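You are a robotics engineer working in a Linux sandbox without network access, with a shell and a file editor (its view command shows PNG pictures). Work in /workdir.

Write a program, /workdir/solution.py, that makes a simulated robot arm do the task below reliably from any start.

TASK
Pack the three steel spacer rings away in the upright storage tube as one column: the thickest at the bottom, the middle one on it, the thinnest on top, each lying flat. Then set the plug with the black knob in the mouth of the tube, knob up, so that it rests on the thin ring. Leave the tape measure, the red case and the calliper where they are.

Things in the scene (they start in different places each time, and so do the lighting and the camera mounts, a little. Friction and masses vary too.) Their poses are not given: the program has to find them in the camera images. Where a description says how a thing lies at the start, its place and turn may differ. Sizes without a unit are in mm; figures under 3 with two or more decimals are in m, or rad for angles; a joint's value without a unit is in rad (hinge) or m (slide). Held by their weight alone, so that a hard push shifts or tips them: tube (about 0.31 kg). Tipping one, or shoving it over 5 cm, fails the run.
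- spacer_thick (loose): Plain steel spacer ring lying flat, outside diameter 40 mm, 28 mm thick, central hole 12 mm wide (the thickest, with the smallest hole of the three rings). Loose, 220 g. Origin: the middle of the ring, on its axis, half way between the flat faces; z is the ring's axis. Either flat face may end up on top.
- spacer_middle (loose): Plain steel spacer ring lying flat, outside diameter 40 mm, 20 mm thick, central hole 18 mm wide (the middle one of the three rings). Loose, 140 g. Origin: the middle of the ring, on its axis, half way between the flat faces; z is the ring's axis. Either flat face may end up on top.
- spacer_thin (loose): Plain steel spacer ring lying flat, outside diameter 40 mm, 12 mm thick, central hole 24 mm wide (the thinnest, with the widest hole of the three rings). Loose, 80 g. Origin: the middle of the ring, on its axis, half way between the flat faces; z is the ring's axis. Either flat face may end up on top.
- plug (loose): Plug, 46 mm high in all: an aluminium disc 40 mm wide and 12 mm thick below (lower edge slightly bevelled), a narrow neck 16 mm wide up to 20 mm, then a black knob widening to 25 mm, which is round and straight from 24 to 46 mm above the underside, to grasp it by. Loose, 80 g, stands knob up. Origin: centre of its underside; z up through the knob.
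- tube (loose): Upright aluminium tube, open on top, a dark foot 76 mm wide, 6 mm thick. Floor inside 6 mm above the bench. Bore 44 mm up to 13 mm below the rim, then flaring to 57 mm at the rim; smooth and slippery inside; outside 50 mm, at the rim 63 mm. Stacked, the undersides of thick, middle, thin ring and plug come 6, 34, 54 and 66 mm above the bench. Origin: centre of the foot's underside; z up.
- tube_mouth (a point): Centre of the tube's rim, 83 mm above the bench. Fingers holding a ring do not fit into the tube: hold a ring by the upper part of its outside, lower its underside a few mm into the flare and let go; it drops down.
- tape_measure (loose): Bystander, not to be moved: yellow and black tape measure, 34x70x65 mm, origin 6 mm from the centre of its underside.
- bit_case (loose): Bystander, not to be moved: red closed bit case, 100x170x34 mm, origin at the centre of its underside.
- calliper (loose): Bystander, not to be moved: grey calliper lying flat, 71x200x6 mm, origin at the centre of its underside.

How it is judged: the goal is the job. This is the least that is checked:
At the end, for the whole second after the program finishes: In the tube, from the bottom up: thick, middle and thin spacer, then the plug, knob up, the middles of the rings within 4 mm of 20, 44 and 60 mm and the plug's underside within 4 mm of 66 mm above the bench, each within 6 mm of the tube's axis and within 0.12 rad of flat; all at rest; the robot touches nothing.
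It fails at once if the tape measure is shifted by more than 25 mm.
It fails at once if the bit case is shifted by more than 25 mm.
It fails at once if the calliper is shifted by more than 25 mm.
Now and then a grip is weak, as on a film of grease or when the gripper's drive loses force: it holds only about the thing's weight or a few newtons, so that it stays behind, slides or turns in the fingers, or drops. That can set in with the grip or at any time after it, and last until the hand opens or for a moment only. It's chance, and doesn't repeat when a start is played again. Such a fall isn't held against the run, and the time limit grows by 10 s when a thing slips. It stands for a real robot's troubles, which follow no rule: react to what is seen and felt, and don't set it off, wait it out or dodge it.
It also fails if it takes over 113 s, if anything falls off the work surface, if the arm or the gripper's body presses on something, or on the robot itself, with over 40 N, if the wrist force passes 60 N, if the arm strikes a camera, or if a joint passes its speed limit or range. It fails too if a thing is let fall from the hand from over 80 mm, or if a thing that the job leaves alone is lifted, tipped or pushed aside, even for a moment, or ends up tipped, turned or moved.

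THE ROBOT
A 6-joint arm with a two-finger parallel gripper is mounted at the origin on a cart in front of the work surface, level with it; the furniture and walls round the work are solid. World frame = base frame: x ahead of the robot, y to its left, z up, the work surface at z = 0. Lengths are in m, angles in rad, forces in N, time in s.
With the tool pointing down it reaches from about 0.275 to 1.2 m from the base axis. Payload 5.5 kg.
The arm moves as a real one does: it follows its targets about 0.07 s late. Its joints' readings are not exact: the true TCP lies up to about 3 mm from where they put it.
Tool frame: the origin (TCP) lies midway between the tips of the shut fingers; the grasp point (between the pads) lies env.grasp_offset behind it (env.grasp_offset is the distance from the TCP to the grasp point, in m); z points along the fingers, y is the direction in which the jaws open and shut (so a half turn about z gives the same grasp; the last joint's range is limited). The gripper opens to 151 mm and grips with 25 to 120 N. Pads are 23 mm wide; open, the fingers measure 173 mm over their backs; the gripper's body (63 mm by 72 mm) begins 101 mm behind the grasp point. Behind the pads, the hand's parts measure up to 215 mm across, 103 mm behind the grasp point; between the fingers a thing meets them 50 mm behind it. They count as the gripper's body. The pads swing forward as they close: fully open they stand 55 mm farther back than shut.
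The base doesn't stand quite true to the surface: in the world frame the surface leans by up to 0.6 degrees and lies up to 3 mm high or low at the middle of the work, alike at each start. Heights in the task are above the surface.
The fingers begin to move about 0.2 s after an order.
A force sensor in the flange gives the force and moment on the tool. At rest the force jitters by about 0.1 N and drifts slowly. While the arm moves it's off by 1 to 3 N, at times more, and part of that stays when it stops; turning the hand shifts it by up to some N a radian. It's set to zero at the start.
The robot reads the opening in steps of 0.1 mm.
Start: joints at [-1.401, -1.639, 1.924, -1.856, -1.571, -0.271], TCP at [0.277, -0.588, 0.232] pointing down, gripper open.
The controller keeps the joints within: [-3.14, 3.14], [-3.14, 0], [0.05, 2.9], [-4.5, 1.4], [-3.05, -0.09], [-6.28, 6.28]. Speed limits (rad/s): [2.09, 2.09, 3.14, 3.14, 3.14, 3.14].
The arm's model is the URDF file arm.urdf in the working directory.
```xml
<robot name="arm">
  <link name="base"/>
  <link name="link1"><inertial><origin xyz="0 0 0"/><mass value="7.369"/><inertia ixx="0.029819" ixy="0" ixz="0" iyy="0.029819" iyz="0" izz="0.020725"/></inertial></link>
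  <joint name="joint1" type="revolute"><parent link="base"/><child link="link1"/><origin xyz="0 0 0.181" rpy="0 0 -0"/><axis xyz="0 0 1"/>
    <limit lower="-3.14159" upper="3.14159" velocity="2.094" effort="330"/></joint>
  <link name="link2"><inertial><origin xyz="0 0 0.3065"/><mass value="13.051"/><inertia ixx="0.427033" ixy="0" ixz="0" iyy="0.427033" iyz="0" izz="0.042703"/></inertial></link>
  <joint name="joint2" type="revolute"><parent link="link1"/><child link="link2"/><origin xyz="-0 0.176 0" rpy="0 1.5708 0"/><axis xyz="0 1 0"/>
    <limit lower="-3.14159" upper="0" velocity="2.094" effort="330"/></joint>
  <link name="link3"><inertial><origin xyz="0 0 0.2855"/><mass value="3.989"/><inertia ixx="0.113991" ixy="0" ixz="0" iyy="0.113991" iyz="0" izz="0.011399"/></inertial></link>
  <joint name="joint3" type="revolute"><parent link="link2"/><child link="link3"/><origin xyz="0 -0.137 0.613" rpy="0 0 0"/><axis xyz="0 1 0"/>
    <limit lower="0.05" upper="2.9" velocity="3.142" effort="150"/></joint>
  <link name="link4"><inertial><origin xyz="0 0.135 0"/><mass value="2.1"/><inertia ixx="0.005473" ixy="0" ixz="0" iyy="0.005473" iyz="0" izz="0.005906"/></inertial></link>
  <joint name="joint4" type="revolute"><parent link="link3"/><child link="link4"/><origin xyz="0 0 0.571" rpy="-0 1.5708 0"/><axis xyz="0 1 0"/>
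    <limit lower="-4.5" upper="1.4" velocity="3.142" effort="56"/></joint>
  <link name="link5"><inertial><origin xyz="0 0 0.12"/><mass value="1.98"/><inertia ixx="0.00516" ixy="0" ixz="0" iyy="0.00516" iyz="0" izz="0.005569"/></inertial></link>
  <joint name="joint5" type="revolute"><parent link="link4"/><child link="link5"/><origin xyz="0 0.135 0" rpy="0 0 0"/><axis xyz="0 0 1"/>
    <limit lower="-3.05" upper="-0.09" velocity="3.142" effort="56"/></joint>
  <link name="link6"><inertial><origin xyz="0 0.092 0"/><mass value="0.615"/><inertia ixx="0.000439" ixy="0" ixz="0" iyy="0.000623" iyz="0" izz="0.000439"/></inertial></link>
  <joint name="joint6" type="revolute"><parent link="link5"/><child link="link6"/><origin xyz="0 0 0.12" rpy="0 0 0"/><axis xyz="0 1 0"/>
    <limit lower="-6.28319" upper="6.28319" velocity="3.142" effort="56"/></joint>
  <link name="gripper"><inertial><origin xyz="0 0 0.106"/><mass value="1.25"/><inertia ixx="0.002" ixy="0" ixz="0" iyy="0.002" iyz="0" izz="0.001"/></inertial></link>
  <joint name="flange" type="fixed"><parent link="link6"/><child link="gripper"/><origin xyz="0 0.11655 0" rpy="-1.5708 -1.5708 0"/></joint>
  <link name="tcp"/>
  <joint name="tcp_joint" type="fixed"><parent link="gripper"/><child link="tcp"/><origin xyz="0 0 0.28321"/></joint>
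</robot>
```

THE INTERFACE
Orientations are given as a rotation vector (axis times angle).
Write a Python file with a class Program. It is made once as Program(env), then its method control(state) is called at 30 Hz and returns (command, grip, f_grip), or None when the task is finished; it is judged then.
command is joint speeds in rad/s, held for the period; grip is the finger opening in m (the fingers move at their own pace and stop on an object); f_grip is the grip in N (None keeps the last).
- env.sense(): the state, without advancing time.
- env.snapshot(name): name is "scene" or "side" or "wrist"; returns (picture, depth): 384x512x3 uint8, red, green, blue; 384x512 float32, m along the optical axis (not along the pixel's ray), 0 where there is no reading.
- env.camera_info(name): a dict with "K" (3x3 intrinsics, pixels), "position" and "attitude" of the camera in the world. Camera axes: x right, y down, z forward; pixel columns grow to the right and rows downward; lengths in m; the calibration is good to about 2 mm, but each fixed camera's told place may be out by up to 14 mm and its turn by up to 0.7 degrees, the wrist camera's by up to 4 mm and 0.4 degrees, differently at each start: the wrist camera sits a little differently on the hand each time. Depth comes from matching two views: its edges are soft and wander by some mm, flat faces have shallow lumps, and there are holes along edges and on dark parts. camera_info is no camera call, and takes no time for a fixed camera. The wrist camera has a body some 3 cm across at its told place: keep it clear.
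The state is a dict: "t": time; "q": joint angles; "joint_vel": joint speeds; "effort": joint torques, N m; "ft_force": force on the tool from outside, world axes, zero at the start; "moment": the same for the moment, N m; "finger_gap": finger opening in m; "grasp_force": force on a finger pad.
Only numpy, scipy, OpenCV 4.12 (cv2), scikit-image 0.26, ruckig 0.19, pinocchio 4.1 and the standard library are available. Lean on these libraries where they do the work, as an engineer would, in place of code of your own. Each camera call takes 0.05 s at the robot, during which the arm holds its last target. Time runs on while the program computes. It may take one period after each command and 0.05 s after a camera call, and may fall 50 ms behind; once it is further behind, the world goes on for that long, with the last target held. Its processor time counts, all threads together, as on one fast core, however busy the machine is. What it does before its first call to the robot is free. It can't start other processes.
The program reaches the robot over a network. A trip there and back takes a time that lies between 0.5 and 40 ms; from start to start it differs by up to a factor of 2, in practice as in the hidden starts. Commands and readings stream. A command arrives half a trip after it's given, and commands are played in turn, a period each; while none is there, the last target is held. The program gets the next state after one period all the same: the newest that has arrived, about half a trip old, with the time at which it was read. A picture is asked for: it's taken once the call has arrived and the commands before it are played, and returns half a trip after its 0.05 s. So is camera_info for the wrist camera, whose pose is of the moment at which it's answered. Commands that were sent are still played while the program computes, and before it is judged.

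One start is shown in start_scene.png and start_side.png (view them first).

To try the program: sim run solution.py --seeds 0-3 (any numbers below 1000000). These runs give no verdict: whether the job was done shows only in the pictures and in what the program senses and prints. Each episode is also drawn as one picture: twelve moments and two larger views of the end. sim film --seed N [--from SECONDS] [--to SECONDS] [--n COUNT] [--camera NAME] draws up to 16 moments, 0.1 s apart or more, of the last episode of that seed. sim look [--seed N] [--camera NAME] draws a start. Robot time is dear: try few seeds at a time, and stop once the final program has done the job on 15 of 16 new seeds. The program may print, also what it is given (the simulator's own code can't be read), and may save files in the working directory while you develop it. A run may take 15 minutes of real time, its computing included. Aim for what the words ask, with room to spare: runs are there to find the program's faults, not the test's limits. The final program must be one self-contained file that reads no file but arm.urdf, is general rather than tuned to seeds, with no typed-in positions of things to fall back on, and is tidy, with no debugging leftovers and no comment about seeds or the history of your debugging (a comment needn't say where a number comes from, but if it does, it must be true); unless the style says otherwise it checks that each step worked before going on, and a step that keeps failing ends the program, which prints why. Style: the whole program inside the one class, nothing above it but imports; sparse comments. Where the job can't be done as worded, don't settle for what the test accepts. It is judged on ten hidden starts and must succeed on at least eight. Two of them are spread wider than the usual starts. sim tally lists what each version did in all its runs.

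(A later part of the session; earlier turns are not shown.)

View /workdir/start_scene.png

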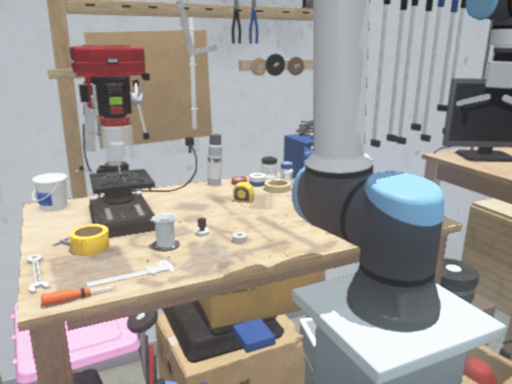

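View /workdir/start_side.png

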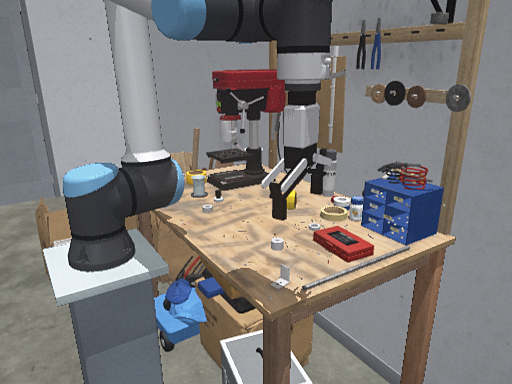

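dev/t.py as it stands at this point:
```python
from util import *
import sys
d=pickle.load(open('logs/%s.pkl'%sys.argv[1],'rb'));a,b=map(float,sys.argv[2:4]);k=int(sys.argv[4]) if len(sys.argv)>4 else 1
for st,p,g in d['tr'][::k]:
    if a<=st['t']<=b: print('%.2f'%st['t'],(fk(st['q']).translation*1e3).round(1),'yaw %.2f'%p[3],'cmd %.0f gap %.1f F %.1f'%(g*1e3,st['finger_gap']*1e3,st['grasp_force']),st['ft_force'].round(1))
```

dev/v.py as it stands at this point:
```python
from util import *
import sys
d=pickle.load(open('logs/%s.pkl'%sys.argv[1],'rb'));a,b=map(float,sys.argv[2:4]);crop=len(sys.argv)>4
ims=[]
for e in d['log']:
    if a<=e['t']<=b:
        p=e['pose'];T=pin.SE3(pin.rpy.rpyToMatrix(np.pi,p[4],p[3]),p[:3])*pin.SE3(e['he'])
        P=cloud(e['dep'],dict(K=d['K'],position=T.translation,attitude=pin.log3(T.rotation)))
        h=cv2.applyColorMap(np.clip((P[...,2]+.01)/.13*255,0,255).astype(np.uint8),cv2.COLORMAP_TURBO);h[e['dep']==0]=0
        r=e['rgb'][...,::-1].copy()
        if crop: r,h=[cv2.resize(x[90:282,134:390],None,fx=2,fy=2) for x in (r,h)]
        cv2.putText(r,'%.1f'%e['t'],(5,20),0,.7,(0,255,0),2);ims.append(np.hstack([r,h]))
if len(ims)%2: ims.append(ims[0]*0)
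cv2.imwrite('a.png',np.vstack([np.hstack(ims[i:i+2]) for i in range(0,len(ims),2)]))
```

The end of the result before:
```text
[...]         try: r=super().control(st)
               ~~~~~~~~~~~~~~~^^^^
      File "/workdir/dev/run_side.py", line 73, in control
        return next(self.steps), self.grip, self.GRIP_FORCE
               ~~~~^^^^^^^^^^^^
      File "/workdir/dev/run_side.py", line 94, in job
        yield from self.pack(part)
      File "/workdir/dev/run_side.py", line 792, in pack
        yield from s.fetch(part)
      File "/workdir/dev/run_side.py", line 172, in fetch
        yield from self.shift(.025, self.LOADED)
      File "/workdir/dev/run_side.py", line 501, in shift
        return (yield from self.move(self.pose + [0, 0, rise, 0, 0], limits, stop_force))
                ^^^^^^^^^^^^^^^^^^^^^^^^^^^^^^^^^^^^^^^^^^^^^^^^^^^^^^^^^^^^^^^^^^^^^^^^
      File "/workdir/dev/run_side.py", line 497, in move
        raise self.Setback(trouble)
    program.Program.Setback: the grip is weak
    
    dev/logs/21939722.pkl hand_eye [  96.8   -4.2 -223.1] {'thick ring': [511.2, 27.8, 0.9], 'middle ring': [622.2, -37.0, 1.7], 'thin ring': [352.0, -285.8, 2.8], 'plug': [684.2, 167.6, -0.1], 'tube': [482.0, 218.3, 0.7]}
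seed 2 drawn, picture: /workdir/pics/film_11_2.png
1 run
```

```bash
cd /workdir/dev; python3 t.py 21939722 12.4 14 1
```

```text
12.43 [511.4  27.7  11.6] yaw 0.00 cmd 28 gap 56.0 F 0.0 [ 0.2  1.5 -0.4]
12.46 [511.3  27.8  11.5] yaw 0.00 cmd 28 gap 56.0 F 0.0 [ 0.5  1.1 -0.3]
12.49 [511.3  27.8  11.5] yaw 0.00 cmd 28 gap 56.0 F 0.0 [ 0.2  0.9 -0.4]
12.53 [511.2  27.8  11.4] yaw 0.00 cmd 28 gap 55.4 F 0.0 [ 0.3  1.  -0.2]
12.56 [511.2  27.8  11.4] yaw 0.00 cmd 28 gap 51.0 F 0.0 [ 0.1  1.2 -0.3]
12.59 [511.2  27.8  11.4] yaw 0.00 cmd 28 gap 45.7 F 0.0 [ 0.1  1.  -0.5]
12.62 [511.2  27.8  11.4] yaw 0.00 cmd 28 gap 40.4 F 0.3 [ 0.1  1.  -0. ]
12.66 [511.6  27.7  11.7] yaw 0.00 cmd 28 gap 37.5 F 40.1 [1.6 1.4 9.3]
12.69 [511.8  27.7  11.9] yaw 0.00 cmd 28 gap 37.5 F 40.3 [-0.4  1.5  6.6]
12.72 [511.8  27.7  11.9] yaw 0.00 cmd 28 gap 37.5 F 40.4 [-0.3  1.5  7.2]
12.76 [511.8  27.7  11.8] yaw 0.00 cmd 28 gap 37.5 F 40.4 [-0.6  1.4  7.4]
12.79 [511.8  27.7  11.8] yaw 0.00 cmd 28 gap 37.5 F 40.4 [-0.6  1.5  7.1]
12.82 [511.8  27.7  11.8] yaw 0.00 cmd 28 gap 37.5 F 40.4 [-0.5  1.5  7.4]
12.86 [511.7  27.7  11.8] yaw 0.00 cmd 28 gap 37.5 F 40.7 [0.8 1.  4. ]
12.89 [511.7  27.7  11.8] yaw 0.00 cmd 28 gap 37.5 F 40.5 [1.1 1.4 3. ]
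12.93 [511.4  27.7  11.8] yaw 0.00 cmd 28 gap 38.8 F 13.4 [-0.1  0.9 -0.4]
12.96 [511.2  27.8  12. ] yaw 0.00 cmd 28 gap 39.1 F 8.1 [ 0.7  0.8 -1.7]
12.99 [511.   27.8  12.8] yaw 0.00 cmd 28 gap 39.1 F 7.2 [ 0.3  0.6 -1.7]
13.03 [510.9  27.8  14.1] yaw 0.00 cmd 28 gap 39.1 F 6.8 [-0.1  1.  -1.6]
13.06 [510.9  27.8  16. ] yaw 0.00 cmd 28 gap 39.1 F 6.4 [ 0.4  0.9 -1.5]
13.09 [511.   27.8  18.1] yaw 0.00 cmd 28 gap 39.1 F 5.8 [-0.   1.4 -0.7]
13.12 [511.1  27.8  20.1] yaw 0.00 cmd 28 gap 39.1 F 5.2 [-0.1  1.6 -0. ]
13.16 [511.2  27.8  21.9] yaw 0.00 cmd 28 gap 39.1 F 4.5 [-0.1  1.6 -0. ]
13.19 [511.3  27.8  23.4] yaw 0.00 cmd 28 gap 39.1 F 3.8 [-0.2  1.3 -0.3]
13.22 [511.3  27.8  24.5] yaw 0.00 cmd 28 gap 39.0 F 4.2 [-0.4  1.9 -0.2]
```

```bash
cd /workdir; cat > dev/side.txt <<'E'

_Q=Program
class Program(_Q):
    """Test rig: lays each part on its side before packing it."""
    def pack(s,part):
        if part is s.MIDDLE or part is s.THICK or part is s.THIN or part is s.PLUG:
          s.forget(part,.028)
          for _ in range(3):
            try:
                yield from s.fetch(part)
                yield from s.set_down(part,1.4 if part is s.THIN else 1.3)
                break
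            except s.Setback as w:
                s.say('TEST '+str(w)); yield from s.empty_hand(part)
          s.say('TEST laid down '+part.name)
        yield from super().pack(part)
E
cat solution.py dev/wrap.txt dev/side.txt > dev/run_side.py; sim run dev/run_side.py --seeds 2 | grep -vE 'DBG top .* (0.9.|1.00) '
```

```text
seed 2: ran (86.03 s, 8.91 s of it while the program computed)
  peaks (forces smoothed over 0.04 s; joint_speed as a share of its limit): {'wrist_N': 13.76, 'joint_speed': 0.7}
  printed:
    [  1.5 s] DBG find thick ring 0.94 [0.51  0.024]
    [  1.5 s] DBG find middle ring 0.92 [ 0.622 -0.038]
    [  1.5 s] DBG find thin ring 0.98 [ 0.354 -0.284]
    [  3.3 s] DBG find thick ring 0.93 [0.51  0.026]
    [  3.3 s] DBG find middle ring 0.95 [ 0.622 -0.036]
    [  3.3 s] DBG find plug 1.00 [0.684 0.17 ]
    [  3.3 s] DBG find tube 0.86 [0.48  0.216]
    [  7.7 s] DBG find tube 0.95 [0.481 0.22 ]
    [  7.7 s] DBG find tube 0.94 [0.483 0.217]
    [  9.3 s] DBG find thick ring 0.99 [0.512 0.028]
    [ 13.6 s] DBG hold [-0.2 -0.  -2.9] [ 0.    -0.004 -1.   ] 0.97 2754 gap 0.0374 f 40.9
    [ 23.4 s] TEST laid down thick ring
    [ 23.8 s] DBG find thick ring 0.00 [ 0.365 -0.137]
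    [ 23.8 s] DBG stray [ 462.2 -135.1   24.9] [ 0.33 -0.04  0.94] 0.60 1055
    [ 23.8 s] DBG stray [ 639.7 -255.4   14.2] [-0.04 -1.    0.  ] 0.67 740
    [ 24.9 s] DBG stray [ 462.  -131.3   24.5] [0.24 0.05 0.97] 0.52 906
    [ 24.9 s] DBG stray [ 768.2 -151.8   11.4] [-0.99 -0.11  0.04] 0.57 836
    [ 24.9 s] DBG stray [ 588.7 -281.5   20.9] [ 0.05  1.   -0.02] 0.57 883
    [ 27.7 s] DBG stray [ 463.8 -133.6   23.5] [ 0.55 -0.09  0.83] 0.60 871
    [ 29.4 s] DBG stray [ 458.7 -131.1   21.5] [ 0.03  1.   -0.  ] 0.97 1170
    [ 31.7 s] DBG find thick ring 0.00 [ 0.528 -0.124]
    [ 31.7 s] DBG stray [ 463.9 -132.5   23.5] [ 0.56 -0.04  0.83] 0.53 896
    [ 31.7 s] DBG stray [ 586.3 -281.1   19.3] [0.05 1.   0.01] 0.89 424
    [ 33.1 s] DBG find thick ring 0.00 [ 0.507 -0.381]
    [ 33.1 s] DBG stray [ 460.  -129.4   21.8] [-0.03 -1.    0.01] 0.95 1166
    [ 34.3 s] DBG find thick ring 0.00 [ 0.363 -0.13 ]
    [ 34.3 s] DBG stray [ 463.1 -127.5   23.6] [0.5  0.08 0.86] 0.53 883
    [ 34.3 s] DBG stray [ 587.2 -280.9   20. ] [ 0.06  1.   -0.02] 0.87 429
    [ 35.7 s] DBG find thick ring 0.00 [ 0.515 -0.346]
    [ 35.7 s] DBG stray [ 460.  -129.5   21.7] [0.02 1.   0.  ] 0.97 1174
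    [ 35.7 s] thick ring: no steady view of it
    [ 37.3 s] DBG find thick ring 0.00 [ 0.413 -0.126]
    [ 37.3 s] DBG stray [ 463.7 -131.1   23.4] [ 0.61 -0.02  0.79] 0.52 870
    [ 37.3 s] DBG stray [ 588.1 -280.8   18.1] [-0.07 -1.   -0.01] 0.88 442
    [ 38.6 s] DBG find thick ring 0.00 [ 0.509 -0.33 ]
    [ 38.6 s] DBG stray [ 459.8 -129.4   21.8] [-0.04 -1.    0.02] 0.96 1196
    [ 39.8 s] DBG find thick ring 0.00 [ 0.544 -0.118]
    [ 39.8 s] DBG stray [ 463.6 -129.7   23.7] [-0.52 -0.02 -0.85] 0.59 845
    [ 39.8 s] DBG stray [ 588.  -281.2   19.1] [ 0.04  1.   -0.01] 0.86 435
    [ 41.1 s] DBG find thick ring 0.00 [ 0.516 -0.374]
    [ 41.1 s] DBG stray [ 463.3 -126.8   21.6] [-0.98 -0.17 -0.  ] 0.51 1169
    [ 42.1 s] DBG stray [ 732.9 -476.5    8.1] [1.   0.01 0.02] 0.88 471
    [ 44.0 s] DBG find thick ring 0.01 [ 0.645 -0.446]
    [ 44.9 s] DBG stray [ 794.8 -180.6    7.9] [-0.16 -0.98 -0.09] 0.78 506
    [ 46.9 s] DBG stray [ 463.5 -132.    23.4] [ 0.66 -0.04  0.75] 0.51 862
    [ 48.6 s] DBG stray [ 458.6 -131.    21.8] [ 0.03  1.   -0.01] 0.96 1236
    [ 48.6 s] thick ring: no steady view of it
    [ 51.2 s] DBG find thick ring 0.00 [ 0.558 -0.125]
    [ 51.2 s] DBG stray [ 463.5 -130.3   23.8] [0.64 0.03 0.76] 0.53 890
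    [ 51.2 s] DBG stray [ 586.1 -280.9   16.6] [ 0.07  1.   -0.01] 0.86 410
    [ 52.4 s] DBG find thick ring 0.00 [ 0.537 -0.331]
    [ 52.4 s] DBG stray [ 459.9 -129.4   21.8] [ 0.01  1.   -0.  ] 0.97 1195
    [ 53.4 s] DBG find thick ring 0.00 [ 0.546 -0.132]
    [ 53.4 s] DBG stray [ 463.9 -131.3   23.3] [ 0.64 -0.01  0.77] 0.57 857
    [ 53.4 s] DBG stray [ 587.4 -280.9   20.6] [-0.07 -1.   -0.  ] 0.88 437
    [ 54.9 s] DBG find thick ring 0.00 [ 0.489 -0.372]
    [ 54.9 s] DBG stray [ 459.9 -129.2   22. ] [ 0.02  1.   -0.02] 0.95 1199
    [ 56.1 s] DBG find thick ring 0.00 [ 0.544 -0.136]
    [ 56.1 s] DBG stray [ 463.7 -131.    23.5] [ 0.69 -0.    0.73] 0.59 858
    [ 56.1 s] DBG stray [ 587.5 -280.8   16.3] [0.06 1.   0.01] 0.87 437
    [ 56.1 s] thick ring: no steady view of it
    [ 57.8 s] DBG find thick ring 0.00 [ 0.524 -0.369]
    [ 57.8 s] DBG stray [ 460.1 -129.1   21.8] [ 0.03  1.   -0.02] 0.95 1173
    [ 59.1 s] DBG find thick ring 0.00 [ 0.54  -0.128]
    [ 59.1 s] DBG stray [ 463.5 -129.3   23.7] [0.64 0.04 0.77] 0.54 889
    [ 59.1 s] DBG stray [ 587.1 -280.9   20.1] [0.06 1.   0.  ] 0.91 436
    [ 60.5 s] DBG find thick ring 0.00 [ 0.521 -0.369]
    [ 60.5 s] DBG stray [ 460.  -129.6   21.7] [-0.01 -1.    0.01] 0.97 1159
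    [ 61.6 s] DBG find thick ring 0.00 [ 0.534 -0.132]
    [ 61.6 s] DBG stray [ 463.6 -129.6   23.7] [ 0.57 -0.03  0.82] 0.56 887
    [ 61.6 s] DBG stray [ 586.9 -280.9   19.8] [-0.07 -1.    0.02] 0.88 421
    [ 63.0 s] DBG find thick ring 0.00 [ 0.512 -0.327]
    [ 63.0 s] DBG stray [ 460.8 -130.3   21.2] [-0.52  0.81  0.27] 0.58 1137
    [ 64.0 s] DBG stray [ 473.5 -137.6   28.2] [ 0.09 -0.01 -1.  ] 0.64 665
    [ 64.0 s] DBG stray [ 732.5 -476.9    8.2] [-1.   -0.03 -0.02] 0.91 445
    [ 64.0 s] thick ring: no steady view of it
    [ 66.5 s] DBG find thick ring 0.01 [ 0.643 -0.447]
    [ 67.3 s] DBG stray [ 795.3 -181.4    6.1] [-0.15 -0.99 -0.03] 0.78 505
    [ 69.4 s] DBG stray [ 463.2 -132.2   23.1] [ 0.68 -0.1   0.73] 0.59 884
    [ 71.1 s] DBG stray [ 458.7 -131.1   21.6] [-0.01  1.    0.01] 0.94 1225
    [ 73.3 s] DBG find thick ring 0.00 [ 0.534 -0.126]
    [ 73.3 s] DBG stray [ 463.6 -135.3   24.2] [ 0.41 -0.03  0.91] 0.59 877
    [ 73.3 s] DBG stray [ 586.1 -281.    20. ] [0.06 1.   0.01] 0.89 422
    [ 74.7 s] DBG find thick ring 0.00 [ 0.53 -0.37]
    [ 74.7 s] DBG stray [ 459.9 -129.5   21.8] [-0.04 -1.    0.03] 0.97 1194
    [ 75.9 s] DBG find thick ring 0.00 [ 0.413 -0.14 ]
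    [ 75.9 s] DBG stray [ 462.8 -125.6   23.9] [0.46 0.08 0.88] 0.56 865
    [ 75.9 s] DBG stray [ 587.2 -280.8   19.5] [ 0.06  1.   -0.01] 0.87 433
    [ 77.2 s] DBG find thick ring 0.00 [ 0.508 -0.333]
    [ 77.2 s] DBG stray [ 460.1 -129.4   21.6] [ 0.03  1.   -0.01] 0.95 1190
    [ 77.2 s] thick ring: no steady view of it
    [ 78.8 s] DBG find thick ring 0.00 [ 0.516 -0.131]
    [ 78.8 s] DBG stray [ 463.8 -130.1   23.4] [0.63 0.02 0.77] 0.54 882
    [ 78.8 s] DBG stray [ 587.5 -280.9   19.1] [ 0.05  1.   -0.  ] 0.88 439
    [ 80.2 s] DBG find thick ring 0.00 [ 0.509 -0.351]
    [ 80.2 s] DBG stray [ 460.1 -129.2   21.7] [-0. -1. -0.] 0.96 1170
    [ 81.4 s] DBG find thick ring 0.00 [ 0.425 -0.193]
    [ 81.4 s] DBG stray [ 463.5 -130.8   23.9] [0.6  0.03 0.8 ] 0.53 875
    [ 81.4 s] DBG stray [ 587.3 -280.8   20.5] [0.05 1.   0.01] 0.89 457
    [ 82.8 s] DBG find thick ring 0.00 [ 0.523 -0.324]
    [ 82.8 s] DBG stray [ 460.3 -129.7   21.8] [ 0.   -1.    0.01] 0.96 1168
    [ 84.0 s] DBG find thick ring 0.00 [ 0.524 -0.129]
    [ 84.0 s] DBG stray [ 463.6 -130.    23.8] [0.59 0.01 0.81] 0.50 881
    [ 84.0 s] DBG stray [ 588.3 -281.    16.3] [0.05 1.   0.  ] 0.86 442
    [ 84.0 s] thick ring: no steady view of it
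    [ 84.7 s] giving up: the thick ring is not in the tube after 6 tries
    dev/logs/21964309.pkl hand_eye [  96.8   -4.3 -223.1] {'thick ring': [588.3, -281.0, 2.3], 'middle ring': [622.2, -37.0, 1.8], 'thin ring': [352.0, -285.8, 2.7], 'plug': [684.2, 167.6, -0.1], 'tube': [481.9, 218.3, 0.6]}
seed 2 drawn, picture: /workdir/pics/film_12_2.png
1 run
```

```bash
cd /workdir/dev; python3 v.py 21964309 23 34
```

View /workdir/dev/a.png

```bash
cd /workdir; sim film --seed 2 --from 14 --to 23 --n 12 --camera side
```

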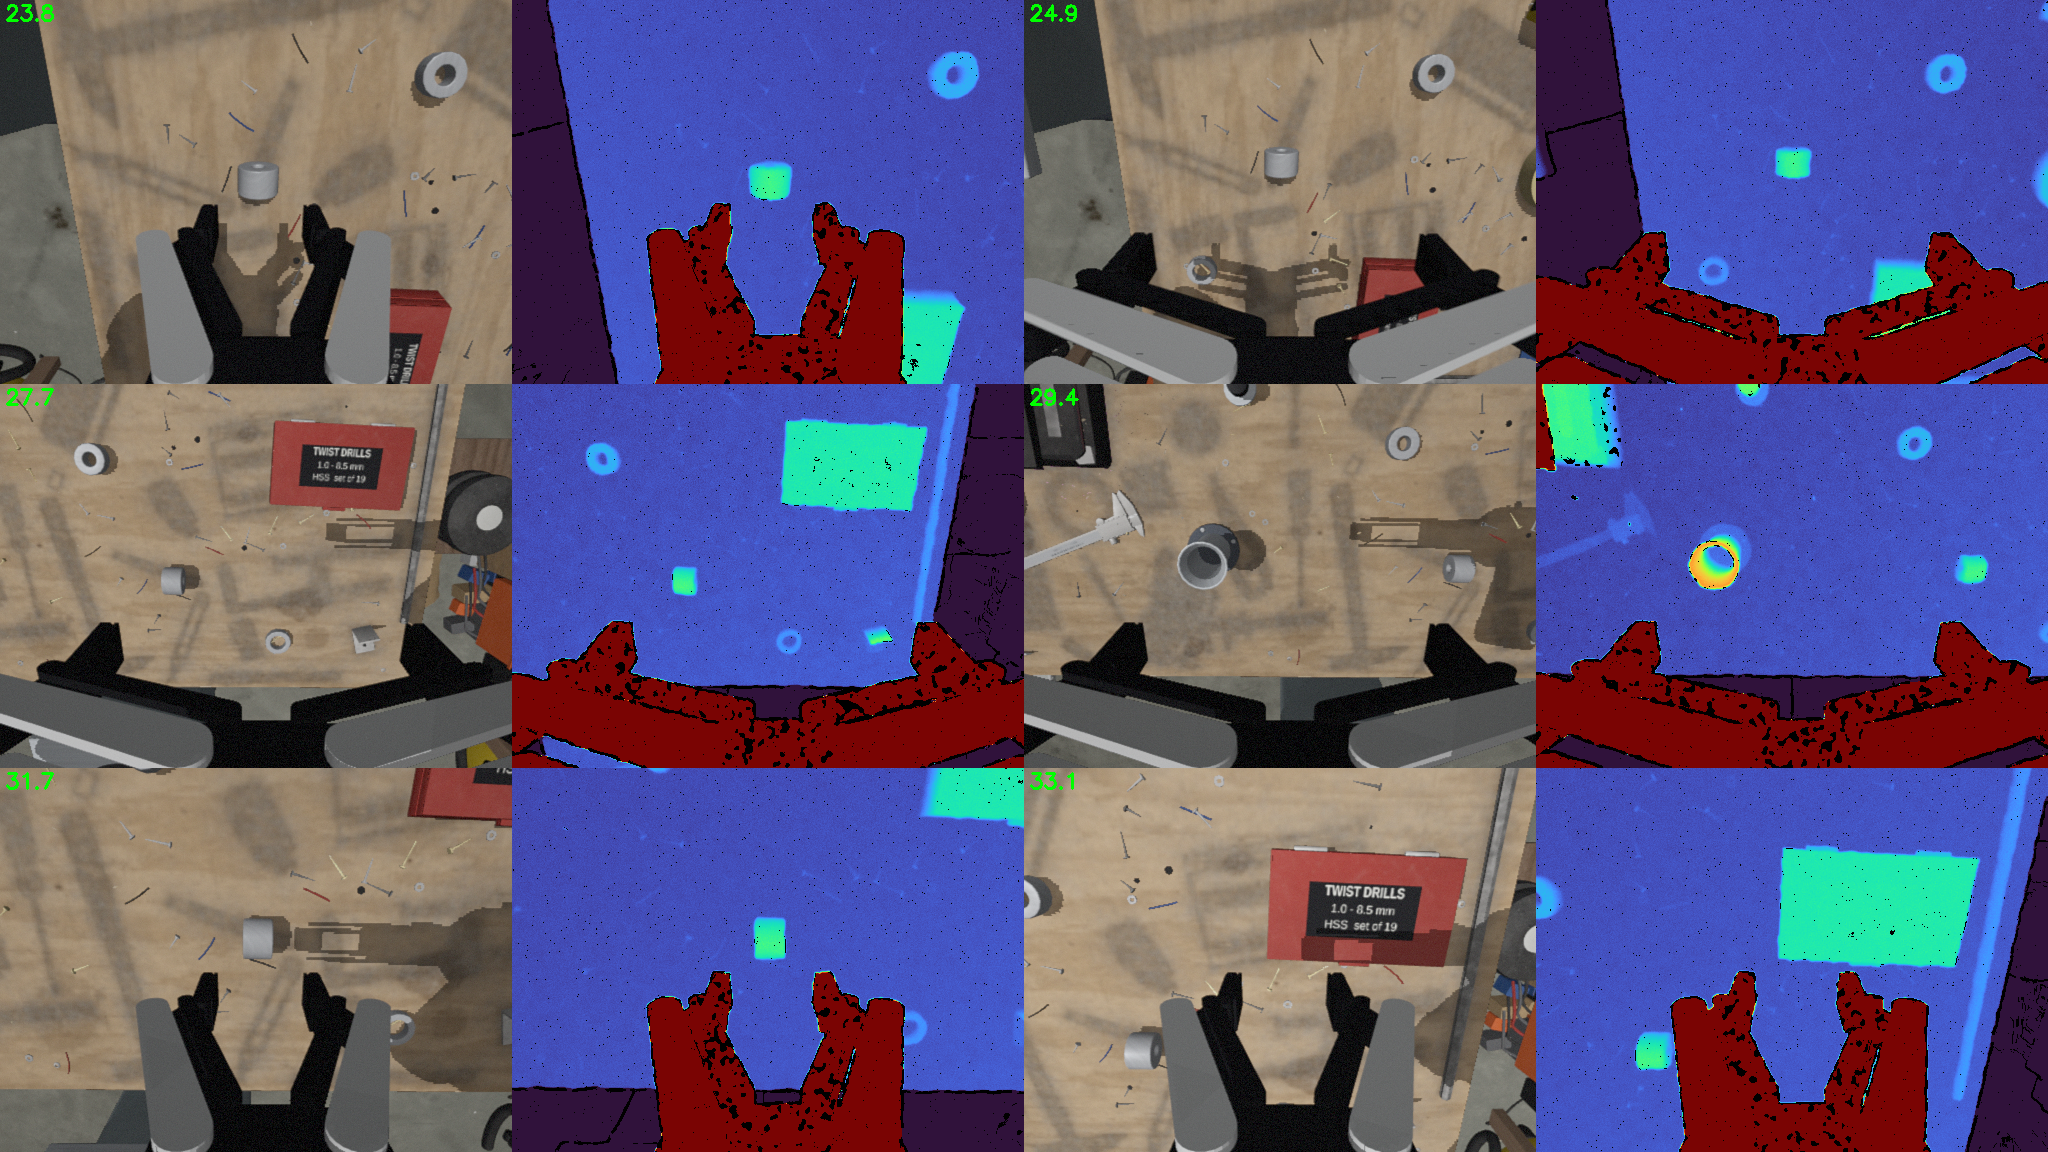

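```text
picture: /workdir/pics/part_2_2.png
```

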